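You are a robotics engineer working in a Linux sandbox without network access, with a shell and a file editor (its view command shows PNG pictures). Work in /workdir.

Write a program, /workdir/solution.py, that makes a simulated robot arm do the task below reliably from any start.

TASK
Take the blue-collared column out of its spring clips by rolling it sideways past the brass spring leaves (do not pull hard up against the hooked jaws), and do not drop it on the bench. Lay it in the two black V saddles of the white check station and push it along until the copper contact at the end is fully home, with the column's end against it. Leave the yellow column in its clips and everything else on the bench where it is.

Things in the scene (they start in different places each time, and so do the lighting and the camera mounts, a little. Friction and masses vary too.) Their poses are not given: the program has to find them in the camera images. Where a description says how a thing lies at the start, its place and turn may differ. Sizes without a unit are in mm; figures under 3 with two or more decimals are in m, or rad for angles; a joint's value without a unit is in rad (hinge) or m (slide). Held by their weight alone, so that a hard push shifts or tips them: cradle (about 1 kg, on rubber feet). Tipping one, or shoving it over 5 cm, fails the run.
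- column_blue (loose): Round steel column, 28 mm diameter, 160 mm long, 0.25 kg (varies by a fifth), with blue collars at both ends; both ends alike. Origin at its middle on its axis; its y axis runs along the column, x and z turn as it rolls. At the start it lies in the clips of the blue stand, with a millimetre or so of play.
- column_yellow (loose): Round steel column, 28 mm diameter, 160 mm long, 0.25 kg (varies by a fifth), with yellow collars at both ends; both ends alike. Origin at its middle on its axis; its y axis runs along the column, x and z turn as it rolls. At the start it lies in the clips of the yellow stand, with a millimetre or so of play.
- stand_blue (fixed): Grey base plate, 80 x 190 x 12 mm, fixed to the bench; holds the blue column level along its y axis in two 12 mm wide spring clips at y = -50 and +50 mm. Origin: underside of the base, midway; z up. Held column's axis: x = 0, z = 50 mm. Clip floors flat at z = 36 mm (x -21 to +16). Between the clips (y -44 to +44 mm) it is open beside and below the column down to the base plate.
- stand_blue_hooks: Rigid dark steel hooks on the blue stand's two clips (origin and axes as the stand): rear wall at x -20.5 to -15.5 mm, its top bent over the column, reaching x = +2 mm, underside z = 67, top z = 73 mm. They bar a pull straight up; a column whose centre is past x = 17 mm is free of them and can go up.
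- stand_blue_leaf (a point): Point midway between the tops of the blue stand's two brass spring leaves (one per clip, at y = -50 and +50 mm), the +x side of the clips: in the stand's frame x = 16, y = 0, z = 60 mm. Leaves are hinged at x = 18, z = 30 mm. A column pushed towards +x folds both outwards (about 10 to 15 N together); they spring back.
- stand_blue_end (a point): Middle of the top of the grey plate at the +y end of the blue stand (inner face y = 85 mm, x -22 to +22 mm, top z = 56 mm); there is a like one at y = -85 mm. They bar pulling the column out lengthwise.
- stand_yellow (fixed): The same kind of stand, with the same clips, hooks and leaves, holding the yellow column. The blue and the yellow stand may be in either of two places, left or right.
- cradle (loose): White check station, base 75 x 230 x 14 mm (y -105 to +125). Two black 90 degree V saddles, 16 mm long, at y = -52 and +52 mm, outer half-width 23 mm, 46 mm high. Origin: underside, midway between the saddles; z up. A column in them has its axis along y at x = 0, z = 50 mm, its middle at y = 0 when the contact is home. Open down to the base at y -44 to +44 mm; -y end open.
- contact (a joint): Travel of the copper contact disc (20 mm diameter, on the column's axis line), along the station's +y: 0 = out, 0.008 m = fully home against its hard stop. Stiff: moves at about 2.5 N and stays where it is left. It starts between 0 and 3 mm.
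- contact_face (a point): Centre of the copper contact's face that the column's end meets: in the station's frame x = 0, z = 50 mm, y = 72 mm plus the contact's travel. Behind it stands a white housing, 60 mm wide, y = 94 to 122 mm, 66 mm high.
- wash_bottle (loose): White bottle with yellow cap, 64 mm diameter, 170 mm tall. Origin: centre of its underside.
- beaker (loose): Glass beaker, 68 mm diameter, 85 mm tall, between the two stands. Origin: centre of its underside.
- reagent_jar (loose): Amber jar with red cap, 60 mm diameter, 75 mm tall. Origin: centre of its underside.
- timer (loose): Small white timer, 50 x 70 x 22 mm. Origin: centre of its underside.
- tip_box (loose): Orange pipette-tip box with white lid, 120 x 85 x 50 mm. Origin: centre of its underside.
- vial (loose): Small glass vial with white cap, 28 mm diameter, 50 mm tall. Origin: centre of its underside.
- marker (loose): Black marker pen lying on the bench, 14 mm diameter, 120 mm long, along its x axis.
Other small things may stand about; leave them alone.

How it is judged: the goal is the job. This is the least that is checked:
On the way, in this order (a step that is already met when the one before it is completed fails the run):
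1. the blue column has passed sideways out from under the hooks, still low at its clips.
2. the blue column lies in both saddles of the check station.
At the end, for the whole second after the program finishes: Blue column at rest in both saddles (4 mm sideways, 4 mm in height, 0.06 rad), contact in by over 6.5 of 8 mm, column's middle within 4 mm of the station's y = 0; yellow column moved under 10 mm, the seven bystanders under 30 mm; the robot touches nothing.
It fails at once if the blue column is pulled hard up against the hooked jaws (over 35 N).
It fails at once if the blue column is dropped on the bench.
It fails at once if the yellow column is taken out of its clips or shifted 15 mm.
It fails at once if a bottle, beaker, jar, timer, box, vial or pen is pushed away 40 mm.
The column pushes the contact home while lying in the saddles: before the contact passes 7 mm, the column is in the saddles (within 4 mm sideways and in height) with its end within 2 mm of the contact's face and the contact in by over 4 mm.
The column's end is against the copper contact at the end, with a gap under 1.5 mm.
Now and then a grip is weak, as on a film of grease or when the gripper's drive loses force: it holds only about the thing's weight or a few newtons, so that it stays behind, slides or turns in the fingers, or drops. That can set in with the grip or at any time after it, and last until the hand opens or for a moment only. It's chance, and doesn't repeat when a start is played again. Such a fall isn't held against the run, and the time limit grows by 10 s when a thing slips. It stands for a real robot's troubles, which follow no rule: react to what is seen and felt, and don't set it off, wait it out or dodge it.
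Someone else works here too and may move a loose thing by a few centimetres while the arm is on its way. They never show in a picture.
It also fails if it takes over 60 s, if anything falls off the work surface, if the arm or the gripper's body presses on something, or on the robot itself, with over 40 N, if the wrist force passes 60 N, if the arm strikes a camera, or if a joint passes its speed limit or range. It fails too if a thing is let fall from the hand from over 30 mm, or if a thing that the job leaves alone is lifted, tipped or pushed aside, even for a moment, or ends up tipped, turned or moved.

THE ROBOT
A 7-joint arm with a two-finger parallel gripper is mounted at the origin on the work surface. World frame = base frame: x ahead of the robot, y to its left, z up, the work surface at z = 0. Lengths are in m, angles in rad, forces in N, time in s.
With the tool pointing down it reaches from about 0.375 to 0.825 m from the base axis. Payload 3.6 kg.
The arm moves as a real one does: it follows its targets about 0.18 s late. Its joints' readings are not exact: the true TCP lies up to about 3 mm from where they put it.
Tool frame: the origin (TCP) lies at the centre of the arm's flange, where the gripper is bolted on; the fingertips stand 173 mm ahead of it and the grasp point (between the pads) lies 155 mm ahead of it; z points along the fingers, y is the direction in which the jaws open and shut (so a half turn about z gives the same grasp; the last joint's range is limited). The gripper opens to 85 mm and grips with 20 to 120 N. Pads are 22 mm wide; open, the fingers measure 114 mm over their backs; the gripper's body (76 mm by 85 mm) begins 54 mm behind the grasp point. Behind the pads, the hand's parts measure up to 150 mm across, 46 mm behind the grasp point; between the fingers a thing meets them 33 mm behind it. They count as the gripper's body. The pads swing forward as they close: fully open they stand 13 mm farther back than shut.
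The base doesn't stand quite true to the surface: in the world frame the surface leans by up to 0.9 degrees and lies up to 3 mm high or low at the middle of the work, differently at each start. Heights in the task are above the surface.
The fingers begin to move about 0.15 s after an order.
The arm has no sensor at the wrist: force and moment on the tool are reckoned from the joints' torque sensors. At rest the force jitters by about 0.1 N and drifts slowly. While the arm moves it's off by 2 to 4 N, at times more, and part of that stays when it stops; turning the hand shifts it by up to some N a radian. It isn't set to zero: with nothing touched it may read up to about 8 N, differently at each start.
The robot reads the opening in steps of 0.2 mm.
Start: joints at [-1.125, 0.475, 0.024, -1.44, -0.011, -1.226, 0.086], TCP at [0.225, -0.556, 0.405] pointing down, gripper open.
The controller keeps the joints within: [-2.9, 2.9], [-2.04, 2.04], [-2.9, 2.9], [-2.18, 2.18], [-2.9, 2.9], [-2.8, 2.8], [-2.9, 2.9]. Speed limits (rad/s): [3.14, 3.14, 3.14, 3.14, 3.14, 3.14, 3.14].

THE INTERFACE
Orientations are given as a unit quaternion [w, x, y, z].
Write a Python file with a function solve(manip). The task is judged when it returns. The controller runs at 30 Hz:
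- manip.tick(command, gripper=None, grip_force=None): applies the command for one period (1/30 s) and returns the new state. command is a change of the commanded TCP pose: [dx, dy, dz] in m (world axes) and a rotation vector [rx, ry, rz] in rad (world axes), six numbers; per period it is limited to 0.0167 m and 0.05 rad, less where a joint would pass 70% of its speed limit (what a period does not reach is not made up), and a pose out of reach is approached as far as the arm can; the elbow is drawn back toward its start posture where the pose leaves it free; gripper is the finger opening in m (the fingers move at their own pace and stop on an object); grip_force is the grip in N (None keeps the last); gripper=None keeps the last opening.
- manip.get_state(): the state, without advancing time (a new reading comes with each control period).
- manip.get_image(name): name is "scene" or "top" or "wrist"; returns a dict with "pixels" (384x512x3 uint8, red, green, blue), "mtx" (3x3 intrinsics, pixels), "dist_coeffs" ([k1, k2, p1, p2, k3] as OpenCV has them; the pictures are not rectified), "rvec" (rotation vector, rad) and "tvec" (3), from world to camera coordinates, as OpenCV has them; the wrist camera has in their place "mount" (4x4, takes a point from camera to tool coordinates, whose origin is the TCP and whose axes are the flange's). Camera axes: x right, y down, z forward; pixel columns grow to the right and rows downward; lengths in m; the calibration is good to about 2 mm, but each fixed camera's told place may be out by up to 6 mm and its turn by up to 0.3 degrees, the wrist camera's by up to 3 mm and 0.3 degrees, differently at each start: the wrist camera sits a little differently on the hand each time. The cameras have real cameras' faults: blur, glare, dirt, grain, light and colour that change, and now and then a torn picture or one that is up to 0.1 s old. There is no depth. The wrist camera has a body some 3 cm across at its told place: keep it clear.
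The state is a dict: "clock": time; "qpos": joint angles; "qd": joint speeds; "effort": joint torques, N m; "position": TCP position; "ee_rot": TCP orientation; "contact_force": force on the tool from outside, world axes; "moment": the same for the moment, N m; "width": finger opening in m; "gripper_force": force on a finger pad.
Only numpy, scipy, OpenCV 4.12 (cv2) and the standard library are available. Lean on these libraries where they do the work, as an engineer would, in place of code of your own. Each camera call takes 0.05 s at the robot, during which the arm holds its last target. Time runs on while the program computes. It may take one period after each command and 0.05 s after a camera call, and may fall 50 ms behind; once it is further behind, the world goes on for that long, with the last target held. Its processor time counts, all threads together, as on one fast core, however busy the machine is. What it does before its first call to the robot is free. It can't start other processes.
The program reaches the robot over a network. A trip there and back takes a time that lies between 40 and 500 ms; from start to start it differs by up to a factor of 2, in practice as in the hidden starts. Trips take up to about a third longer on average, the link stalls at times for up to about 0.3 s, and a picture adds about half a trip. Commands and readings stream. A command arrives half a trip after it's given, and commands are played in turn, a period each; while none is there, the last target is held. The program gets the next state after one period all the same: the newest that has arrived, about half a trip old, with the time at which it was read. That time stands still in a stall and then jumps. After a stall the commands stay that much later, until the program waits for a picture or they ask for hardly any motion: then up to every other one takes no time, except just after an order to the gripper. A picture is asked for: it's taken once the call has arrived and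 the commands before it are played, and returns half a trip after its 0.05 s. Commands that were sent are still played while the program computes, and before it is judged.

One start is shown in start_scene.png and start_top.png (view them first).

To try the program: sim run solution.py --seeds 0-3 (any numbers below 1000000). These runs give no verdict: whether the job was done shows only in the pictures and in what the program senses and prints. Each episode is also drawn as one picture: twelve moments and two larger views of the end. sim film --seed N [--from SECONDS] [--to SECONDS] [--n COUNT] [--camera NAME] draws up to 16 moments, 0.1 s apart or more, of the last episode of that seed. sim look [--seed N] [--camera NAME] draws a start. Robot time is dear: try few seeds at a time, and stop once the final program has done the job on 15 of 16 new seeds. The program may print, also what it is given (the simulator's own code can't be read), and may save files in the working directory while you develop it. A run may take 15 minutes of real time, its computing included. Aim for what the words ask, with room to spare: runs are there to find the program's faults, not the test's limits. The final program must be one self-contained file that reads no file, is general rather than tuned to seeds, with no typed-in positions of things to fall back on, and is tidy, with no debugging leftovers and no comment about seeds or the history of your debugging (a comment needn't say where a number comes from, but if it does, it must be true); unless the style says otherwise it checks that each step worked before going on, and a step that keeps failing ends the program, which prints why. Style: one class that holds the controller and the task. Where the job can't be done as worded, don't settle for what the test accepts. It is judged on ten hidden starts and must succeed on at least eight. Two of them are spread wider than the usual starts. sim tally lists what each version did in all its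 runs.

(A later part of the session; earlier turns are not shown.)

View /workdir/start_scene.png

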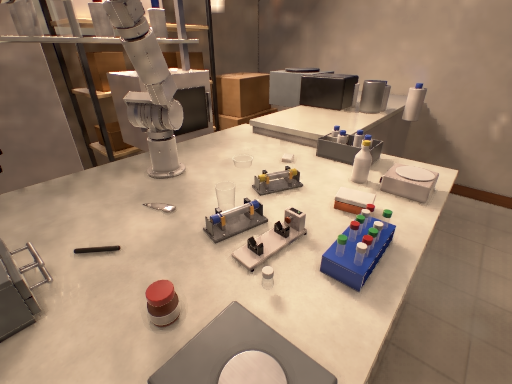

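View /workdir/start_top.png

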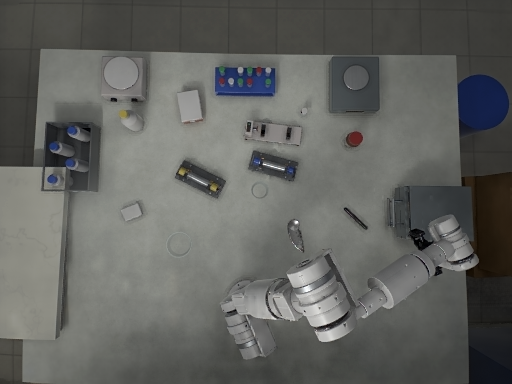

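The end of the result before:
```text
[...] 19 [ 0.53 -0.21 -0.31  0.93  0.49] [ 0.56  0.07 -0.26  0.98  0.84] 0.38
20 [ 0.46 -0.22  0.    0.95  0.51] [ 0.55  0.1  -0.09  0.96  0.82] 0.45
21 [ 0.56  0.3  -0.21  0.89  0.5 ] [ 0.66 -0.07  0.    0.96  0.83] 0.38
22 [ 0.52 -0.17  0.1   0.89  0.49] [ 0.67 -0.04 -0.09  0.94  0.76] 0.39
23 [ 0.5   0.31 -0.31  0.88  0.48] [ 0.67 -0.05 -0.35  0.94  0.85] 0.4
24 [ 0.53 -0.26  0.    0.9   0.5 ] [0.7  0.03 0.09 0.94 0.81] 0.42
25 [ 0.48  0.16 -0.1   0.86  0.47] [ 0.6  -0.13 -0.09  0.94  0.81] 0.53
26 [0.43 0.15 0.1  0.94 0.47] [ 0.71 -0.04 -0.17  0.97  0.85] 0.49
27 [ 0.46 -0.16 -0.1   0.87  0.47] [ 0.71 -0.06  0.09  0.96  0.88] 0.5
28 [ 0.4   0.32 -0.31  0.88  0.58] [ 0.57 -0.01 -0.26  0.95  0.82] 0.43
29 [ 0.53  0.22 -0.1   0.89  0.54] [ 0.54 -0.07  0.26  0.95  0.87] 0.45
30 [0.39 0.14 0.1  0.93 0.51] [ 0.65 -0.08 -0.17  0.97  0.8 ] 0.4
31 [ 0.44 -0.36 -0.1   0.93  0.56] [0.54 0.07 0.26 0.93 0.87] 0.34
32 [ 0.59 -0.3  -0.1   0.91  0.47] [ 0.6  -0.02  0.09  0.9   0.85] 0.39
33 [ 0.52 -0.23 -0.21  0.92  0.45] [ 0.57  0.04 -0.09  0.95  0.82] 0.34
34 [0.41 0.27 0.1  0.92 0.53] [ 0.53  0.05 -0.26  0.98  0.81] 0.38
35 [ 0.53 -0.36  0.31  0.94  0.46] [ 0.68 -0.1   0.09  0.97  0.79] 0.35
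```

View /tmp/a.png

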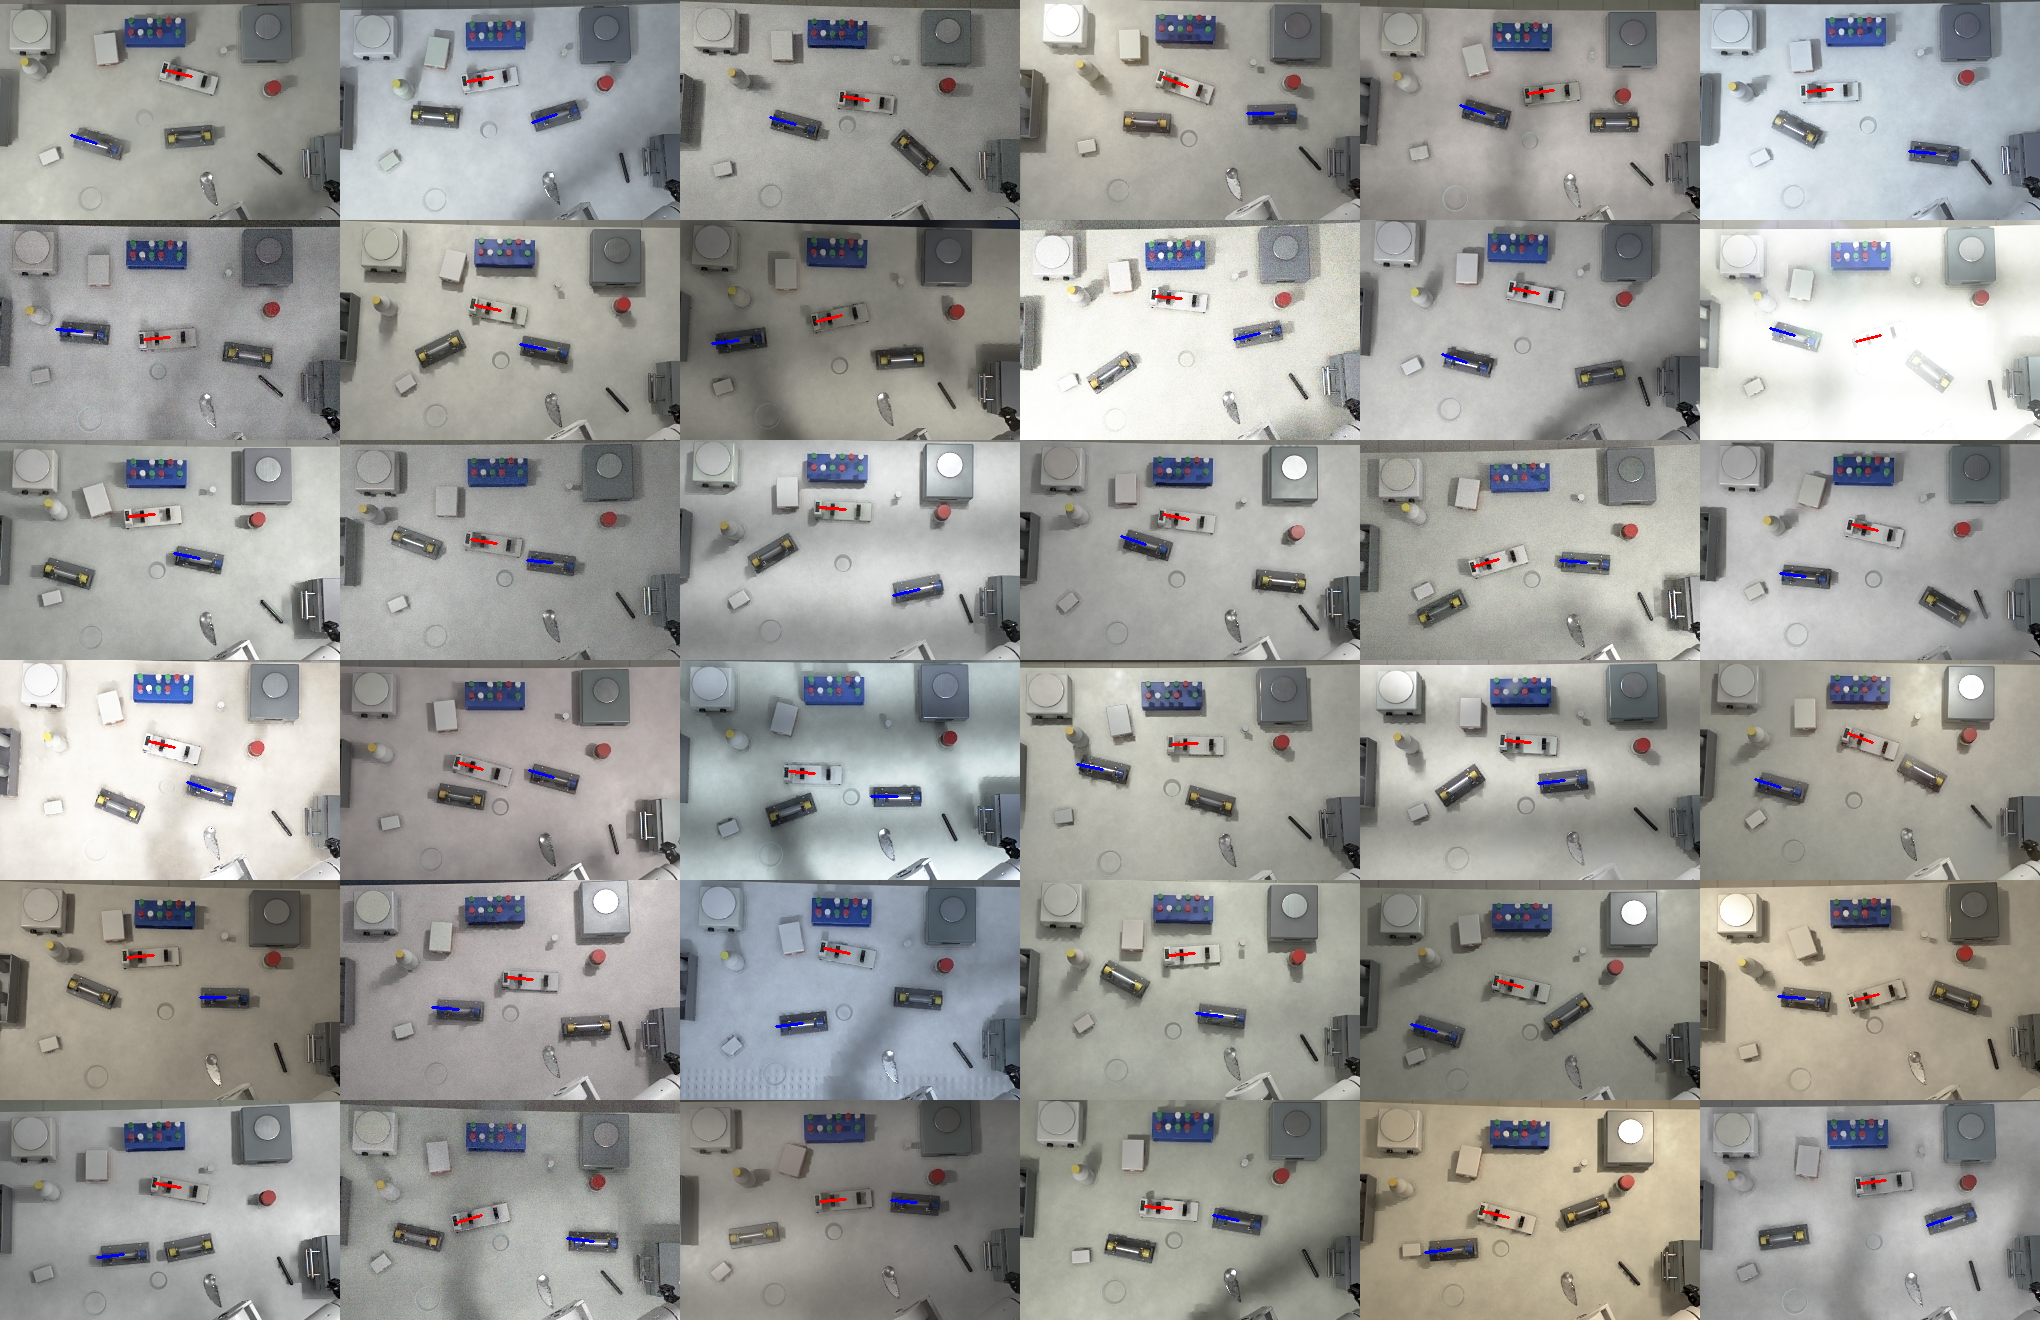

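```bash
cd /workdir; { sed '/^if __name__/,$d' dev/coarse.py; cat <<'E'
def solve(m):
    np.set_printoptions(precision=4,suppress=True,linewidth=200)
    out=[]
    def snap(n,tag):
        im=m.get_image(n); s=m.get_state(); out.append((tag,im,s)); return View(im,s)
    st,cr=find(snap('top','top')); snap('scene','scene'); print(st,cr)
    s=m.get_state(); C={'p':np.array(s['position']),'R':R.from_quat(s['ee_rot'],scalar_first=True)}
    def go(p,yaw,T):
        Rg=R.from_euler('z',yaw)*R.from_euler('x',np.pi)
        dp=np.array(p)-C['p']; rv=(Rg*C['R'].inv()).as_rotvec()
        if rv[2]<-1.5: rv=rv*(1-2*np.pi/np.linalg.norm(rv))
        n=int(T*30); u=np.linspace(0,1,n+1); u=u*u*(3-2*u)
        for d in np.diff(u): m.tick(np.r_[dp*d,rv*d])
        for i in range(16):
            s=m.tick(np.zeros(6))
            if i%5==0: print('   ',i,(s['position']-np.array(p))*1e3,np.abs(s['qd']).max(),s['contact_force'])
        Rm=R.from_quat(s['ee_rot'],scalar_first=True)
        print(round(s['clock'],2),(Rg*Rm.inv()).as_rotvec(),s['qpos'])
        C['p']=np.array(s['position']); C['R']=Rm
    go([st[0],st[1],.375],st[2]+np.pi/2,3.4); snap('wrist','stand_hi')
    go([st[0],st[1],.275],st[2]+np.pi/2,.8); snap('wrist','stand_lo')
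    go([st[0]+.07,st[1],.33],st[2]+np.pi/2,.8); snap('wrist','stand_side')
    go([cr[0],cr[1],.375],cr[2]+np.pi/2,1.6); snap('wrist','cr_hi')
    go([cr[0],cr[1],.275],cr[2]+np.pi/2,.8); snap('wrist','cr_lo')
    go([cr[0],cr[1],.25],cr[2]+np.pi/2,.4); snap('wrist','cr_lo2')
    for i in range(30): m.tick(np.zeros(6),gripper=0.028)
    snap('wrist','cr_closed')
    pickle.dump((out,st,cr),open(f'/workdir/data/views_{st[0]:.3f}_{st[1]:.3f}.pkl','wb'))
E
} > dev/collect.py; time sim run dev/collect.py --seeds 9,11,35 2>&1 | tail -120; ls data
```

```text
seed 9: ran (15.45 s, 0.35 s of it while the program computed)
  peaks (forces smoothed over 0.04 s; joint_speed as a share of its limit): {'wrist_N': 1.12, 'joint_speed': 0.29}; upsets: ['cradle was moved 22 mm at 10.7 s']
  printed:
    (np.float64(0.548), np.float64(-0.30799999999999994), np.float64(0.20943951023931956), np.float32(0.9387609), np.float32(0.49688768)) (np.float64(0.6960000000000001), np.float64(0.0), np.float64(-0.17453292519943295), np.float32(0.9589342), np.float32(0.82431537))
        0 [-7.5721 -3.8322  4.228 ] 0.3140800202838217 [-3.9694  0.6534 -4.6998]
        5 [-1.8086 -0.3042  3.4679] 0.15747073619903948 [-4.4337  0.9898  0.0293]
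        10 [-0.1272 -0.1443  2.333 ] 0.1348117061739604 [-5.4842  2.0123 -0.6574]
        15 [-0.4651 -1.66    1.758 ] 0.12841898977470587 [-4.7282  0.2227  0.6876]
    4.62 [-0.0032  0.0016  0.0019] [-0.6973  0.5099  0.3908 -1.47   -0.1969 -1.2007 -2.0581]
        0 [ 1.9442  0.3754 23.6592] 0.3057328405273013 [-2.1915 -0.6254 -1.5522]
        5 [1.6185 0.9079 5.5776] 0.12315157522081464 [-5.0339 -0.3672 -2.5389]
        10 [1.4054 1.0986 0.9819] 0.08140696873789204 [-5.6717  1.5959 -1.1663]
        15 [ 0.6645  1.5172 -0.4168] 0.07495732399216924 [-4.5328  0.7944 -1.0518]
    6.17 [-0.0009  0.0006 -0.0027] [-0.5814  0.6197  0.2222 -1.5579 -0.1534 -0.9811 -2.0963]
        0 [-14.5843  -0.1418 -12.3001] 0.3958783140356143 [-4.5934  1.3007 -2.0945]
        5 [-2.8025 -0.1763 -3.2452] 0.18098613121339965 [-3.6475 -2.2986 -0.3685]
        10 [ 0.6317  0.3539 -0.3619] 0.0468325091008841 [-4.43    1.0044 -0.8619]
        15 [ 0.5365 -0.4655  0.1484] 0.04493493304089155 [-3.9159  0.7405 -1.2836]
    7.7 [0.0012 0.0021 0.0002] [-0.5032  0.6854  0.1902 -1.2738 -0.1295 -1.1917 -2.087 ]
        0 [ -5.8626 -14.2283  -2.2685] 0.3791460349558278 [-3.6231 -0.5099  0.3869]
        5 [-1.9787  1.1273 -0.0644] 0.14072641149933682 [-4.6123  0.0074  0.0443]
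        10 [-0.5436  1.6079  0.2753] 0.021890158942714007 [-3.5821  0.5153  0.0469]
        15 [-0.1668 -0.0017  0.1739] 0.013654595155292876 [-3.906   1.5795 -2.9279]
    10.03 [-0.0007 -0.0008  0.0004] [ 0.0111  0.6768  0.1025 -1.1696 -0.0657 -1.299  -1.2867]
        0 [ 0.525   0.2651 22.6904] 0.2835168257853886 [-5.1534  0.2367 -1.2841]
        5 [0.2956 0.2278 5.7713] 0.12214865257845653 [-2.9977  0.5629 -0.2415]
        10 [0.2981 0.1543 1.1339] 0.024839922379427098 [-3.2074  0.8282 -0.2482]
        15 [0.2628 0.1432 0.4367] 0.0069767713000728135 [-3.4827  0.3244 -0.9562]
    11.57 [-0.0001  0.0007 -0.0003] [ 0.0218  0.7595  0.0797 -1.2865 -0.0617 -1.0972 -1.2884]
        0 [ 0.1294  0.0878 14.2893] 0.13350990637889779 [-3.4568  1.9495  0.0951]
        5 [-0.1177  0.0435  3.4647] 0.07735528933317651 [-3.9614  1.2082 -0.1705]
        10 [-0.0557 -0.0096  0.1715] 0.016820910592838446 [-4.3964 -0.9551  0.2398]
        15 [-0.036  -0.0047 -0.254 ] 0.0029147858237576927 [-3.3225 -0.5043  0.5147]
    12.69 [-0.     -0.0002  0.0001] [ 0.0246  0.7861  0.0738 -1.308  -0.0602 -1.0499 -1.2889]
seed 11: ran (15.2 s, 0.42 s of it while the program computed)
  peaks (forces smoothed over 0.04 s; joint_speed as a share of its limit): {'wrist_N': 1.51, 'joint_speed': 0.34}
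  printed:
    (np.float64(0.528), np.float64(0.28), np.float64(-0.3141592653589793), np.float32(0.9625591), np.float32(0.44799155)) (np.float64(0.532), np.float64(-0.05999999999999994), np.float64(0.2617993877991494), np.float32(0.98440355), np.float32(0.8411238))
        0 [ -8.721 -11.551   5.423] 0.2381742397512692 [-0.6135  2.6392  0.4319]
        5 [-3.1008 -2.5628  4.4035] 0.14528182280997937 [-0.678   3.2876 -2.2047]
        10 [-1.3121 -1.438   4.029 ] 0.1596564247594212 [ 0.021   1.6494 -1.553 ]
        15 [-0.1251 -2.7577  3.9111] 0.15503464841662956 [-0.2649  2.0581 -0.9381]
    4.61 [-0.0032  0.0058  0.0057] [ 0.2618  0.441   0.4299 -1.5803 -0.1967 -1.1566 -0.5168]
        0 [-0.5941  2.4313 20.3042] 0.2902090554197431 [0.1713 3.7495 1.0106]
        5 [-0.6011  2.3933  4.4657] 0.11589186273717188 [-0.0438  2.0939 -0.3529]
        10 [-0.9364  2.2856  0.7905] 0.09745598908392451 [1.3926 0.8451 0.058 ]
        15 [-1.9907  1.7303 -0.7875] 0.08906225691269448 [-1.6036  2.7832 -0.7265]
    6.12 [ 0.001  -0.0024 -0.0044] [ 0.4053  0.5657  0.2383 -1.6604 -0.157  -0.9369 -0.5593]
        0 [-13.1476   4.759   -9.7211] 0.3689418751999999 [-0.7421  2.4311 -2.0594]
        5 [-1.6692  0.7271 -1.7964] 0.1346967267036952 [ 0.2827  3.4208 -0.9217]
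        10 [0.1765 2.0131 0.1481] 0.05951987444813129 [-0.2586  2.2666 -0.8381]
        15 [ 1.3228 -0.0157  0.5826] 0.057528294855241184 [ 0.4602  0.4172 -1.7663]
    7.61 [-0.0026  0.0026  0.0015] [ 0.3939  0.6269  0.1859 -1.3798 -0.1186 -1.1422 -0.6605]
        0 [ 5.1764 19.8295 -3.1666] 0.5364018528423597 [-1.0983  4.857  -0.9402]
        5 [ 1.4604  3.2742 -1.1035] 0.1877926609563287 [-0.3553  2.618  -1.7617]
        10 [ 0.9308  2.9985 -0.5701] 0.05807220157084154 [-1.168   4.5947  0.6167]
        15 [ 0.4033  3.8792 -0.2464] 0.04636015532626626 [-3.1324  4.3969  0.6208]
    9.89 [ 0.0001  0.0006 -0.0068] [-0.0785  0.3693  0.0792 -1.686  -0.0324 -1.087  -1.8286]
        0 [-0.0811 -2.5301 20.9799] 0.3037881496284625 [-1.2023  2.075  -0.1111]
        5 [-0.5133 -3.618   5.38  ] 0.10179276029496545 [-0.9432  0.8157 -0.6877]
        10 [-0.5458 -3.4239  1.6051] 0.02555997747980867 [-0.8617  2.3929 -1.4716]
        15 [-0.7047 -3.2738  0.739 ] 0.02498442085278982 [ 0.4485  2.8277 -1.2353]
    11.38 [0.0006 0.     0.0058] [-0.05    0.493   0.0235 -1.7904 -0.0155 -0.8583 -1.8455]
        0 [ 0.0763 -1.6951 13.1777] 0.16902953768618909 [-1.1148  1.6343  0.7087]
        5 [ 0.0171 -0.3456  2.6699] 0.07245067997664892 [ 0.228   2.5544 -0.6459]
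        10 [ 0.0814 -0.0625  0.1651] 0.018151352413955754 [-0.1488  1.9508 -0.614 ]
        15 [-0.0668 -0.0242 -0.2485] 0.01791826978710206 [ 0.4121  2.0833 -0.544 ]
    12.47 [ 0.     -0.0006  0.    ] [-0.0305  0.5337  0.005  -1.8068 -0.0036 -0.8017 -1.8558]
seed 35: ran (15.01 s, 0.33 s of it while the program computed)
  peaks (forces smoothed over 0.04 s; joint_speed as a share of its limit): {'wrist_N': 1.63, 'joint_speed': 0.32}; upsets: ['cradle was moved 22 mm at 8.2 s']
  printed:
    (np.float64(0.524), np.float64(-0.33999999999999997), np.float64(0.3141592653589793), np.float32(0.94828194), np.float32(0.465249)) (np.float64(0.676), np.float64(-0.08799999999999997), np.float64(0.08726646259971647), np.float32(0.97597057), np.float32(0.8227125))
        0 [-11.5667  -6.4856   4.4927] 0.3964772156506365 [-2.0805  1.8678 -0.8664]
        5 [-3.1591  1.012   4.0936] 0.23804460160546612 [-0.0808  2.9063 -0.4992]
        10 [-1.1154 -0.2111  2.9018] 0.1318078230231299 [-3.324   0.7697  0.1101]
        15 [-0.6718 -0.7581  1.9692] 0.13383778435106577 [-5.0362  1.3247 -0.2318]
    4.51 [-0.0038  0.0035  0.0012] [-0.7721  0.4998  0.4058 -1.4877 -0.1996 -1.1941 -2.2208]
        0 [ 0.5097 -0.9768 17.5317] 0.2727483849927137 [ 0.1835  3.6938 -0.733 ]
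        5 [ 0.2438 -0.7314  3.415 ] 0.09844267603997618 [-0.975   2.3504 -1.5657]
        10 [ 0.0637 -0.4452  0.4112] 0.078018743915184 [-0.7117  2.9936  0.3718]
        15 [ 0.1114  0.9917 -0.8859] 0.05023159954817565 [-1.0668  3.0634 -1.4913]
    6.11 [-0.0035 -0.0019 -0.0022] [-0.6478  0.6136  0.2238 -1.5705 -0.1519 -0.978  -2.2648]
        0 [-13.945   -4.5649  -9.3432] 0.3576033874362914 [-1.6771  2.4618  2.4513]
        5 [-1.8169 -0.3221 -1.8924] 0.12380371028771685 [ 0.3134  2.8962 -1.0128]
        10 [-0.0216 -0.929   0.0879] 0.047026758316346125 [ 0.8278  1.1665 -0.7517]
        15 [-0.0528 -1.3953  0.431 ] 0.044541215427636546 [ 0.692   1.5035 -2.0431]
    7.59 [0.0025 0.0014 0.0023] [-0.5607  0.6734  0.1861 -1.2955 -0.1269 -1.1817 -2.2486]
        0 [-4.397  -7.7829 -1.063 ] 0.23037533916646918 [-1.9517  3.6619 -0.0878]
        5 [-0.9815  0.2667  0.3551] 0.060486190299219166 [-1.7813  0.9477 -0.2156]
        10 [-0.3509 -0.0104  0.231 ] 0.015305435253924688 [-0.8485  0.8324  0.2185]
        15 [-0.2022 -0.4481  0.1182] 0.0135477799644715 [-1.2443  0.2291 -0.2928]
    9.87 [-0.0004 -0.0004  0.0013] [-0.127   0.6445  0.1149 -1.2277 -0.0717 -1.2737 -1.6703]
        0 [ 0.6855  0.2865 17.3312] 0.253654391622799 [-0.8228  2.2335  0.8053]
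        5 [0.3591 0.3507 3.5334] 0.0787126840596445 [-0.225   1.7194 -0.2929]
        10 [0.3027 0.3329 0.9001] 0.013069815648466251 [0.267  1.1844 1.7565]
        15 [0.2287 0.3456 0.3756] 0.009406789377238474 [0.6728 1.8281 1.3024]
    11.33 [ 0.      0.0006 -0.0011] [-0.1094  0.7319  0.083  -1.3405 -0.0632 -1.0711 -1.6761]
        0 [ 0.0541  0.1761 11.3539] 0.13869472634055624 [-1.869   2.3751  2.0138]
        5 [-0.1395  0.064   1.8732] 0.05129553700938999 [-0.4044  2.1456 -0.2146]
        10 [-0.0555  0.0101  0.0517] 0.009062034700261243 [-0.409   1.4591  0.1575]
        15 [-0.0621  0.0105 -0.2137] 0.007355877819584796 [-0.0475  2.1536  1.1288]
    12.4 [-0.     -0.0003 -0.    ] [-0.1043  0.7601  0.0728 -1.3602 -0.0587 -1.0237 -1.6785]
seed 9 drawn, picture: /workdir/pics/film_4_9.png
seed 11 drawn, picture: /workdir/pics/film_4_11.png
seed 35 drawn, picture: /workdir/pics/film_4_35.png
3 run
probe.pkl
top
views_0.524_-0.340.pkl
views_0.528_0.280.pkl
views_0.548_-0.308.pkl

real	0m43.074s
user	0m0.054s
sys	0m0.010s
```

```bash
cd /workdir; python3 -c "
import cv2,numpy as np,pickle,glob
cols=[]
for f in sorted(glob.glob('data/views*')):
    o,st,cr=pickle.load(open(f,'rb'))
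    print(o[2][1]['mount'],o[2][1]['mtx'])
    cols.append([x[1]['pixels'][...,::-1] for x in o[2:]])
cv2.imwrite('/tmp/a.png',np.vstack([np.hstack(c[:3]) for c in cols]))
cv2.imwrite('/tmp/b.png',np.vstack([np.hstack(c[3:]) for c in cols]))
"
```

View /tmp/a.png

View /tmp/b.png

```text
[[-6.47676751e-04 -9.45612225e-01 -3.25295404e-01  8.30952247e-02]
 [ 9.99999790e-01 -6.03232255e-04 -2.37485128e-04  2.51091647e-02]
 [ 2.83401602e-05 -3.25295490e-01  9.45612417e-01  3.08984543e-02]
 [ 0.00000000e+00  0.00000000e+00  0.00000000e+00  1.00000000e+00]] [[314.368   0.    249.524]
 [  0.    313.496 193.508]
 [  0.      0.      1.   ]]
[[-6.47676751e-04 -9.45612225e-01 -3.25295404e-01  8.30962217e-02]
 [ 9.99999790e-01 -6.03232255e-04 -2.37485128e-04  2.51100239e-02]
 [ 2.83401602e-05 -3.25295490e-01  9.45612417e-01  3.09019281e-02]
 [ 0.00000000e+00  0.00000000e+00  0.00000000e+00  1.00000000e+00]] [[314.368   0.    249.524]
 [  0.    313.496 193.508]
 [  0.      0.      1.   ]]
[[-6.47676751e-04 -9.45612225e-01 -3.25295404e-01  8.30957306e-02]
 [ 9.99999790e-01 -6.03232255e-04 -2.37485128e-04  2.51102059e-02]
 [ 2.83401602e-05 -3.25295490e-01  9.45612417e-01  3.08976012e-02]
 [ 0.00000000e+00  0.00000000e+00  0.00000000e+00  1.00000000e+00]] [[314.368   0.    249.524]
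 [  0.    313.496 193.508]
 [  0.      0.      1.   ]]
```

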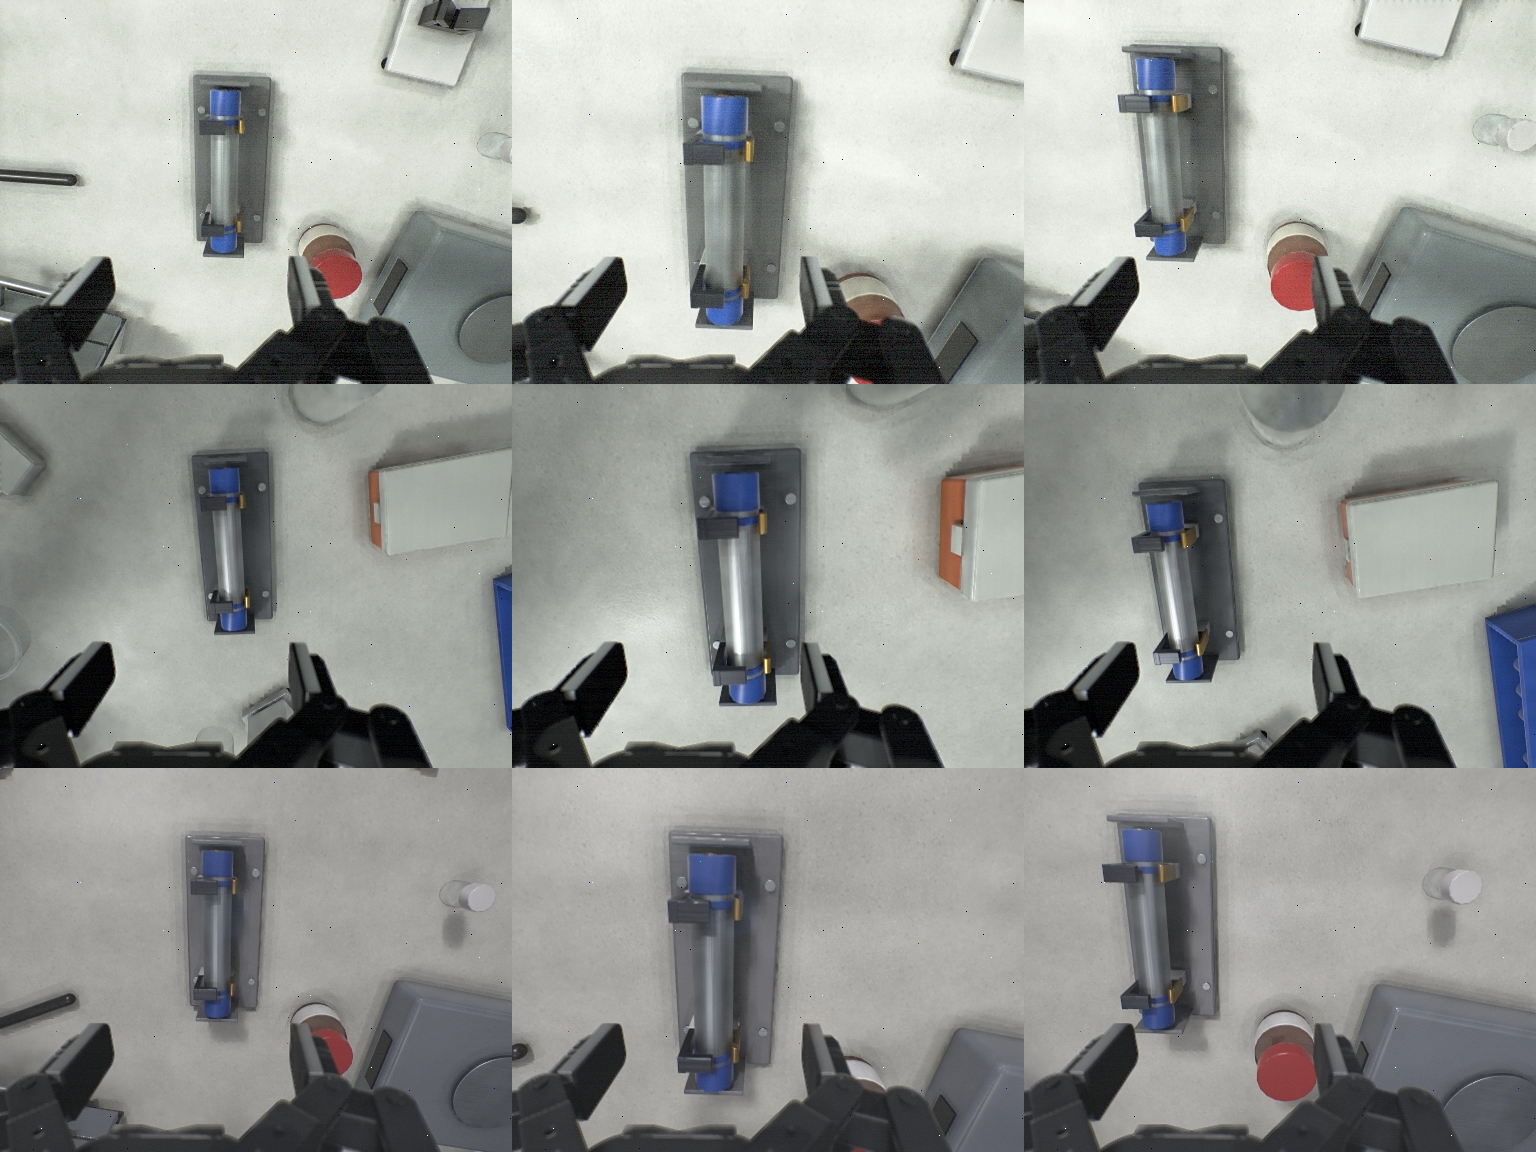

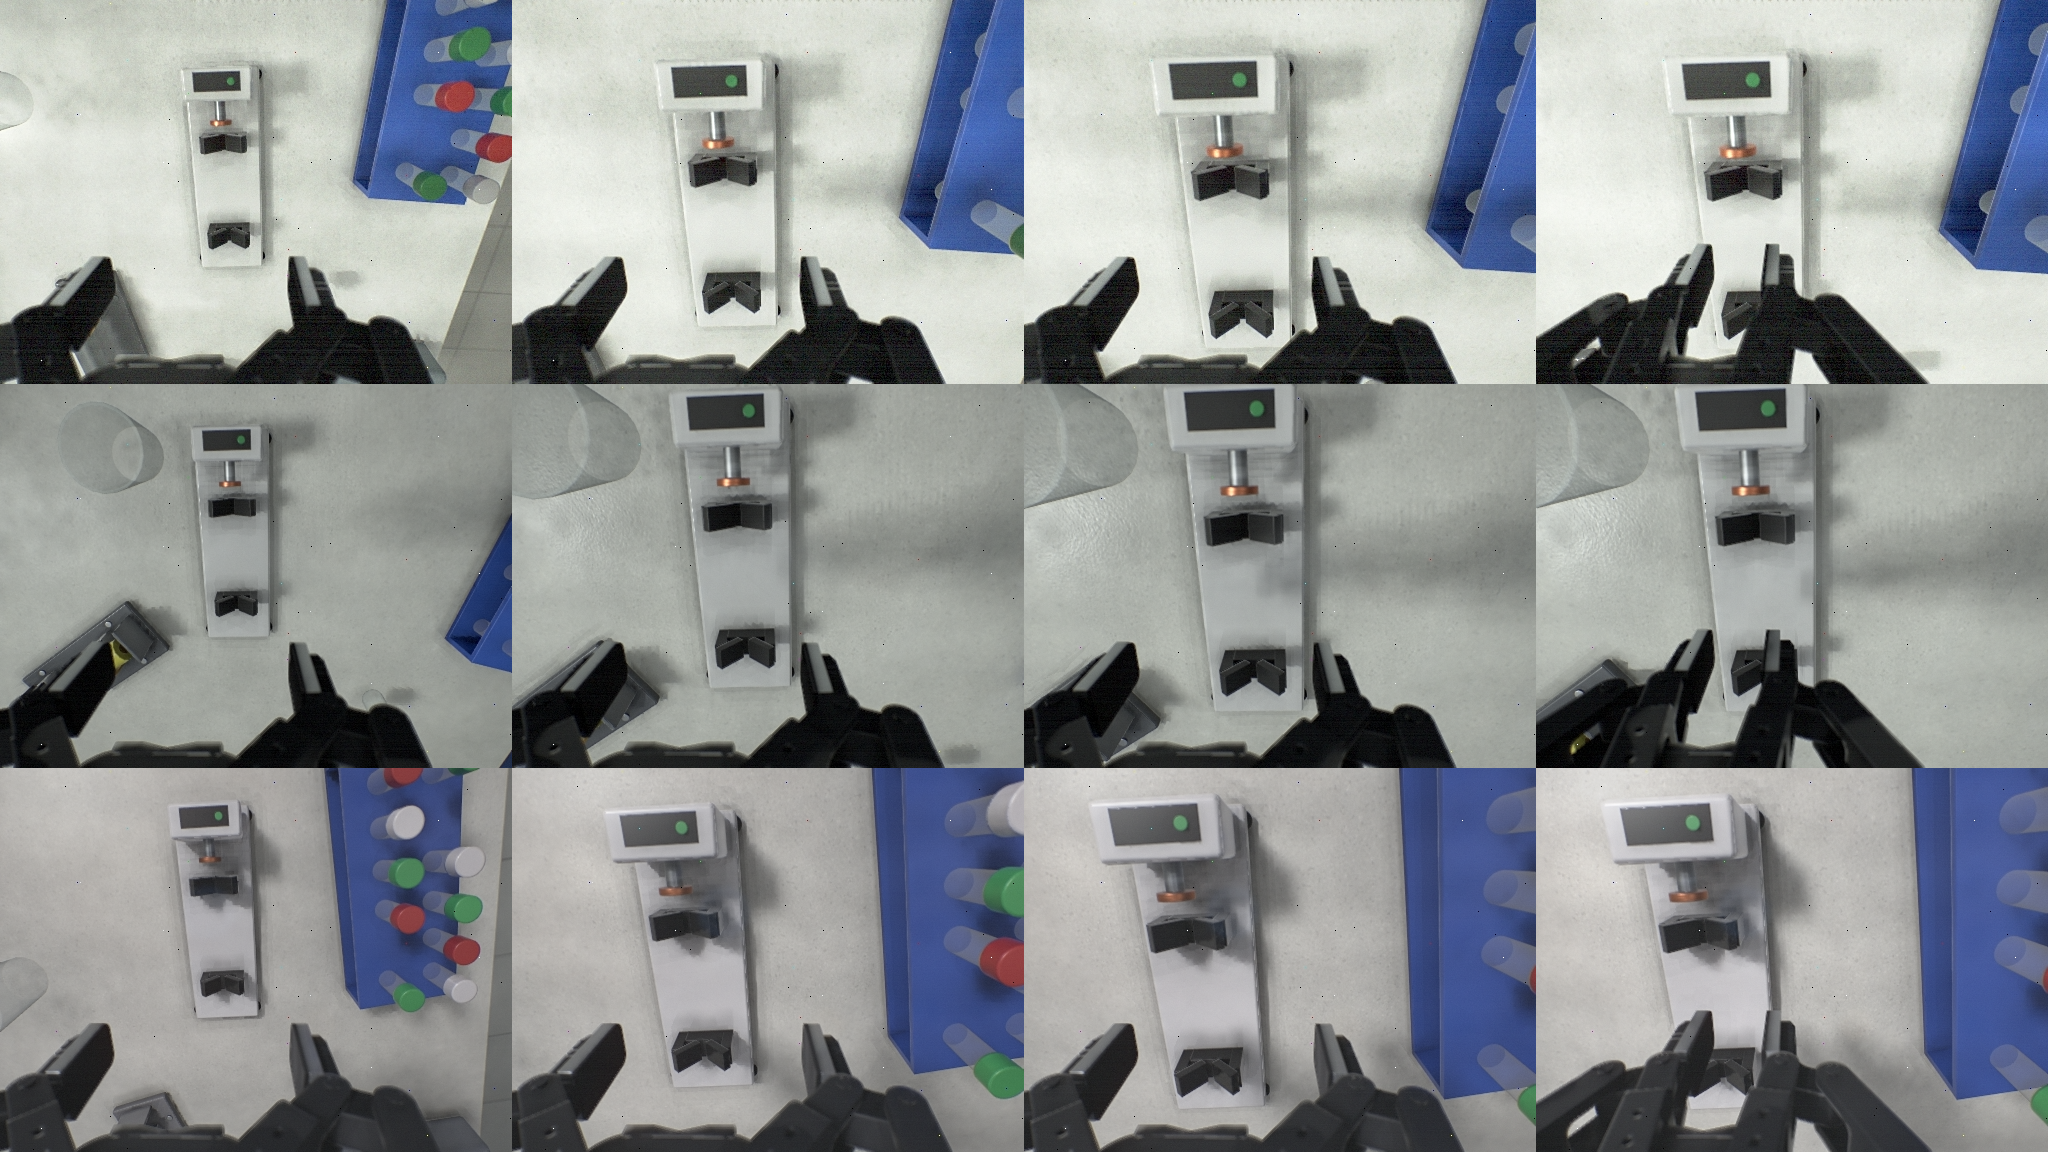

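```bash
cd /workdir; python3 -c "
import cv2,numpy as np,pickle,glob
cols=[]
for f in sorted(glob.glob('data/views*')):
    o,st,cr=pickle.load(open(f,'rb'))
    cols.append([x[1]['pixels'][...,::-1] for x in o[2:]])
z=lambda i,x0:cv2.resize(cv2.LUT(i[0:345,x0:x0+160],(255*(np.arange(256)/255)**.7).astype(np.uint8)),None,fx=4,fy=4,interpolation=cv2.INTER_CUBIC)
cv2.imwrite('/tmp/a.png',np.hstack([z(cols[0][1],150),z(cols[1][1],150),z(cols[2][2],70)]))
cv2.imwrite('/tmp/b.png',np.hstack([z(cols[0][5],125),z(cols[1][5],135),z(cols[2][5],70)]))
"
```

View /tmp/a.png

View /tmp/b.png

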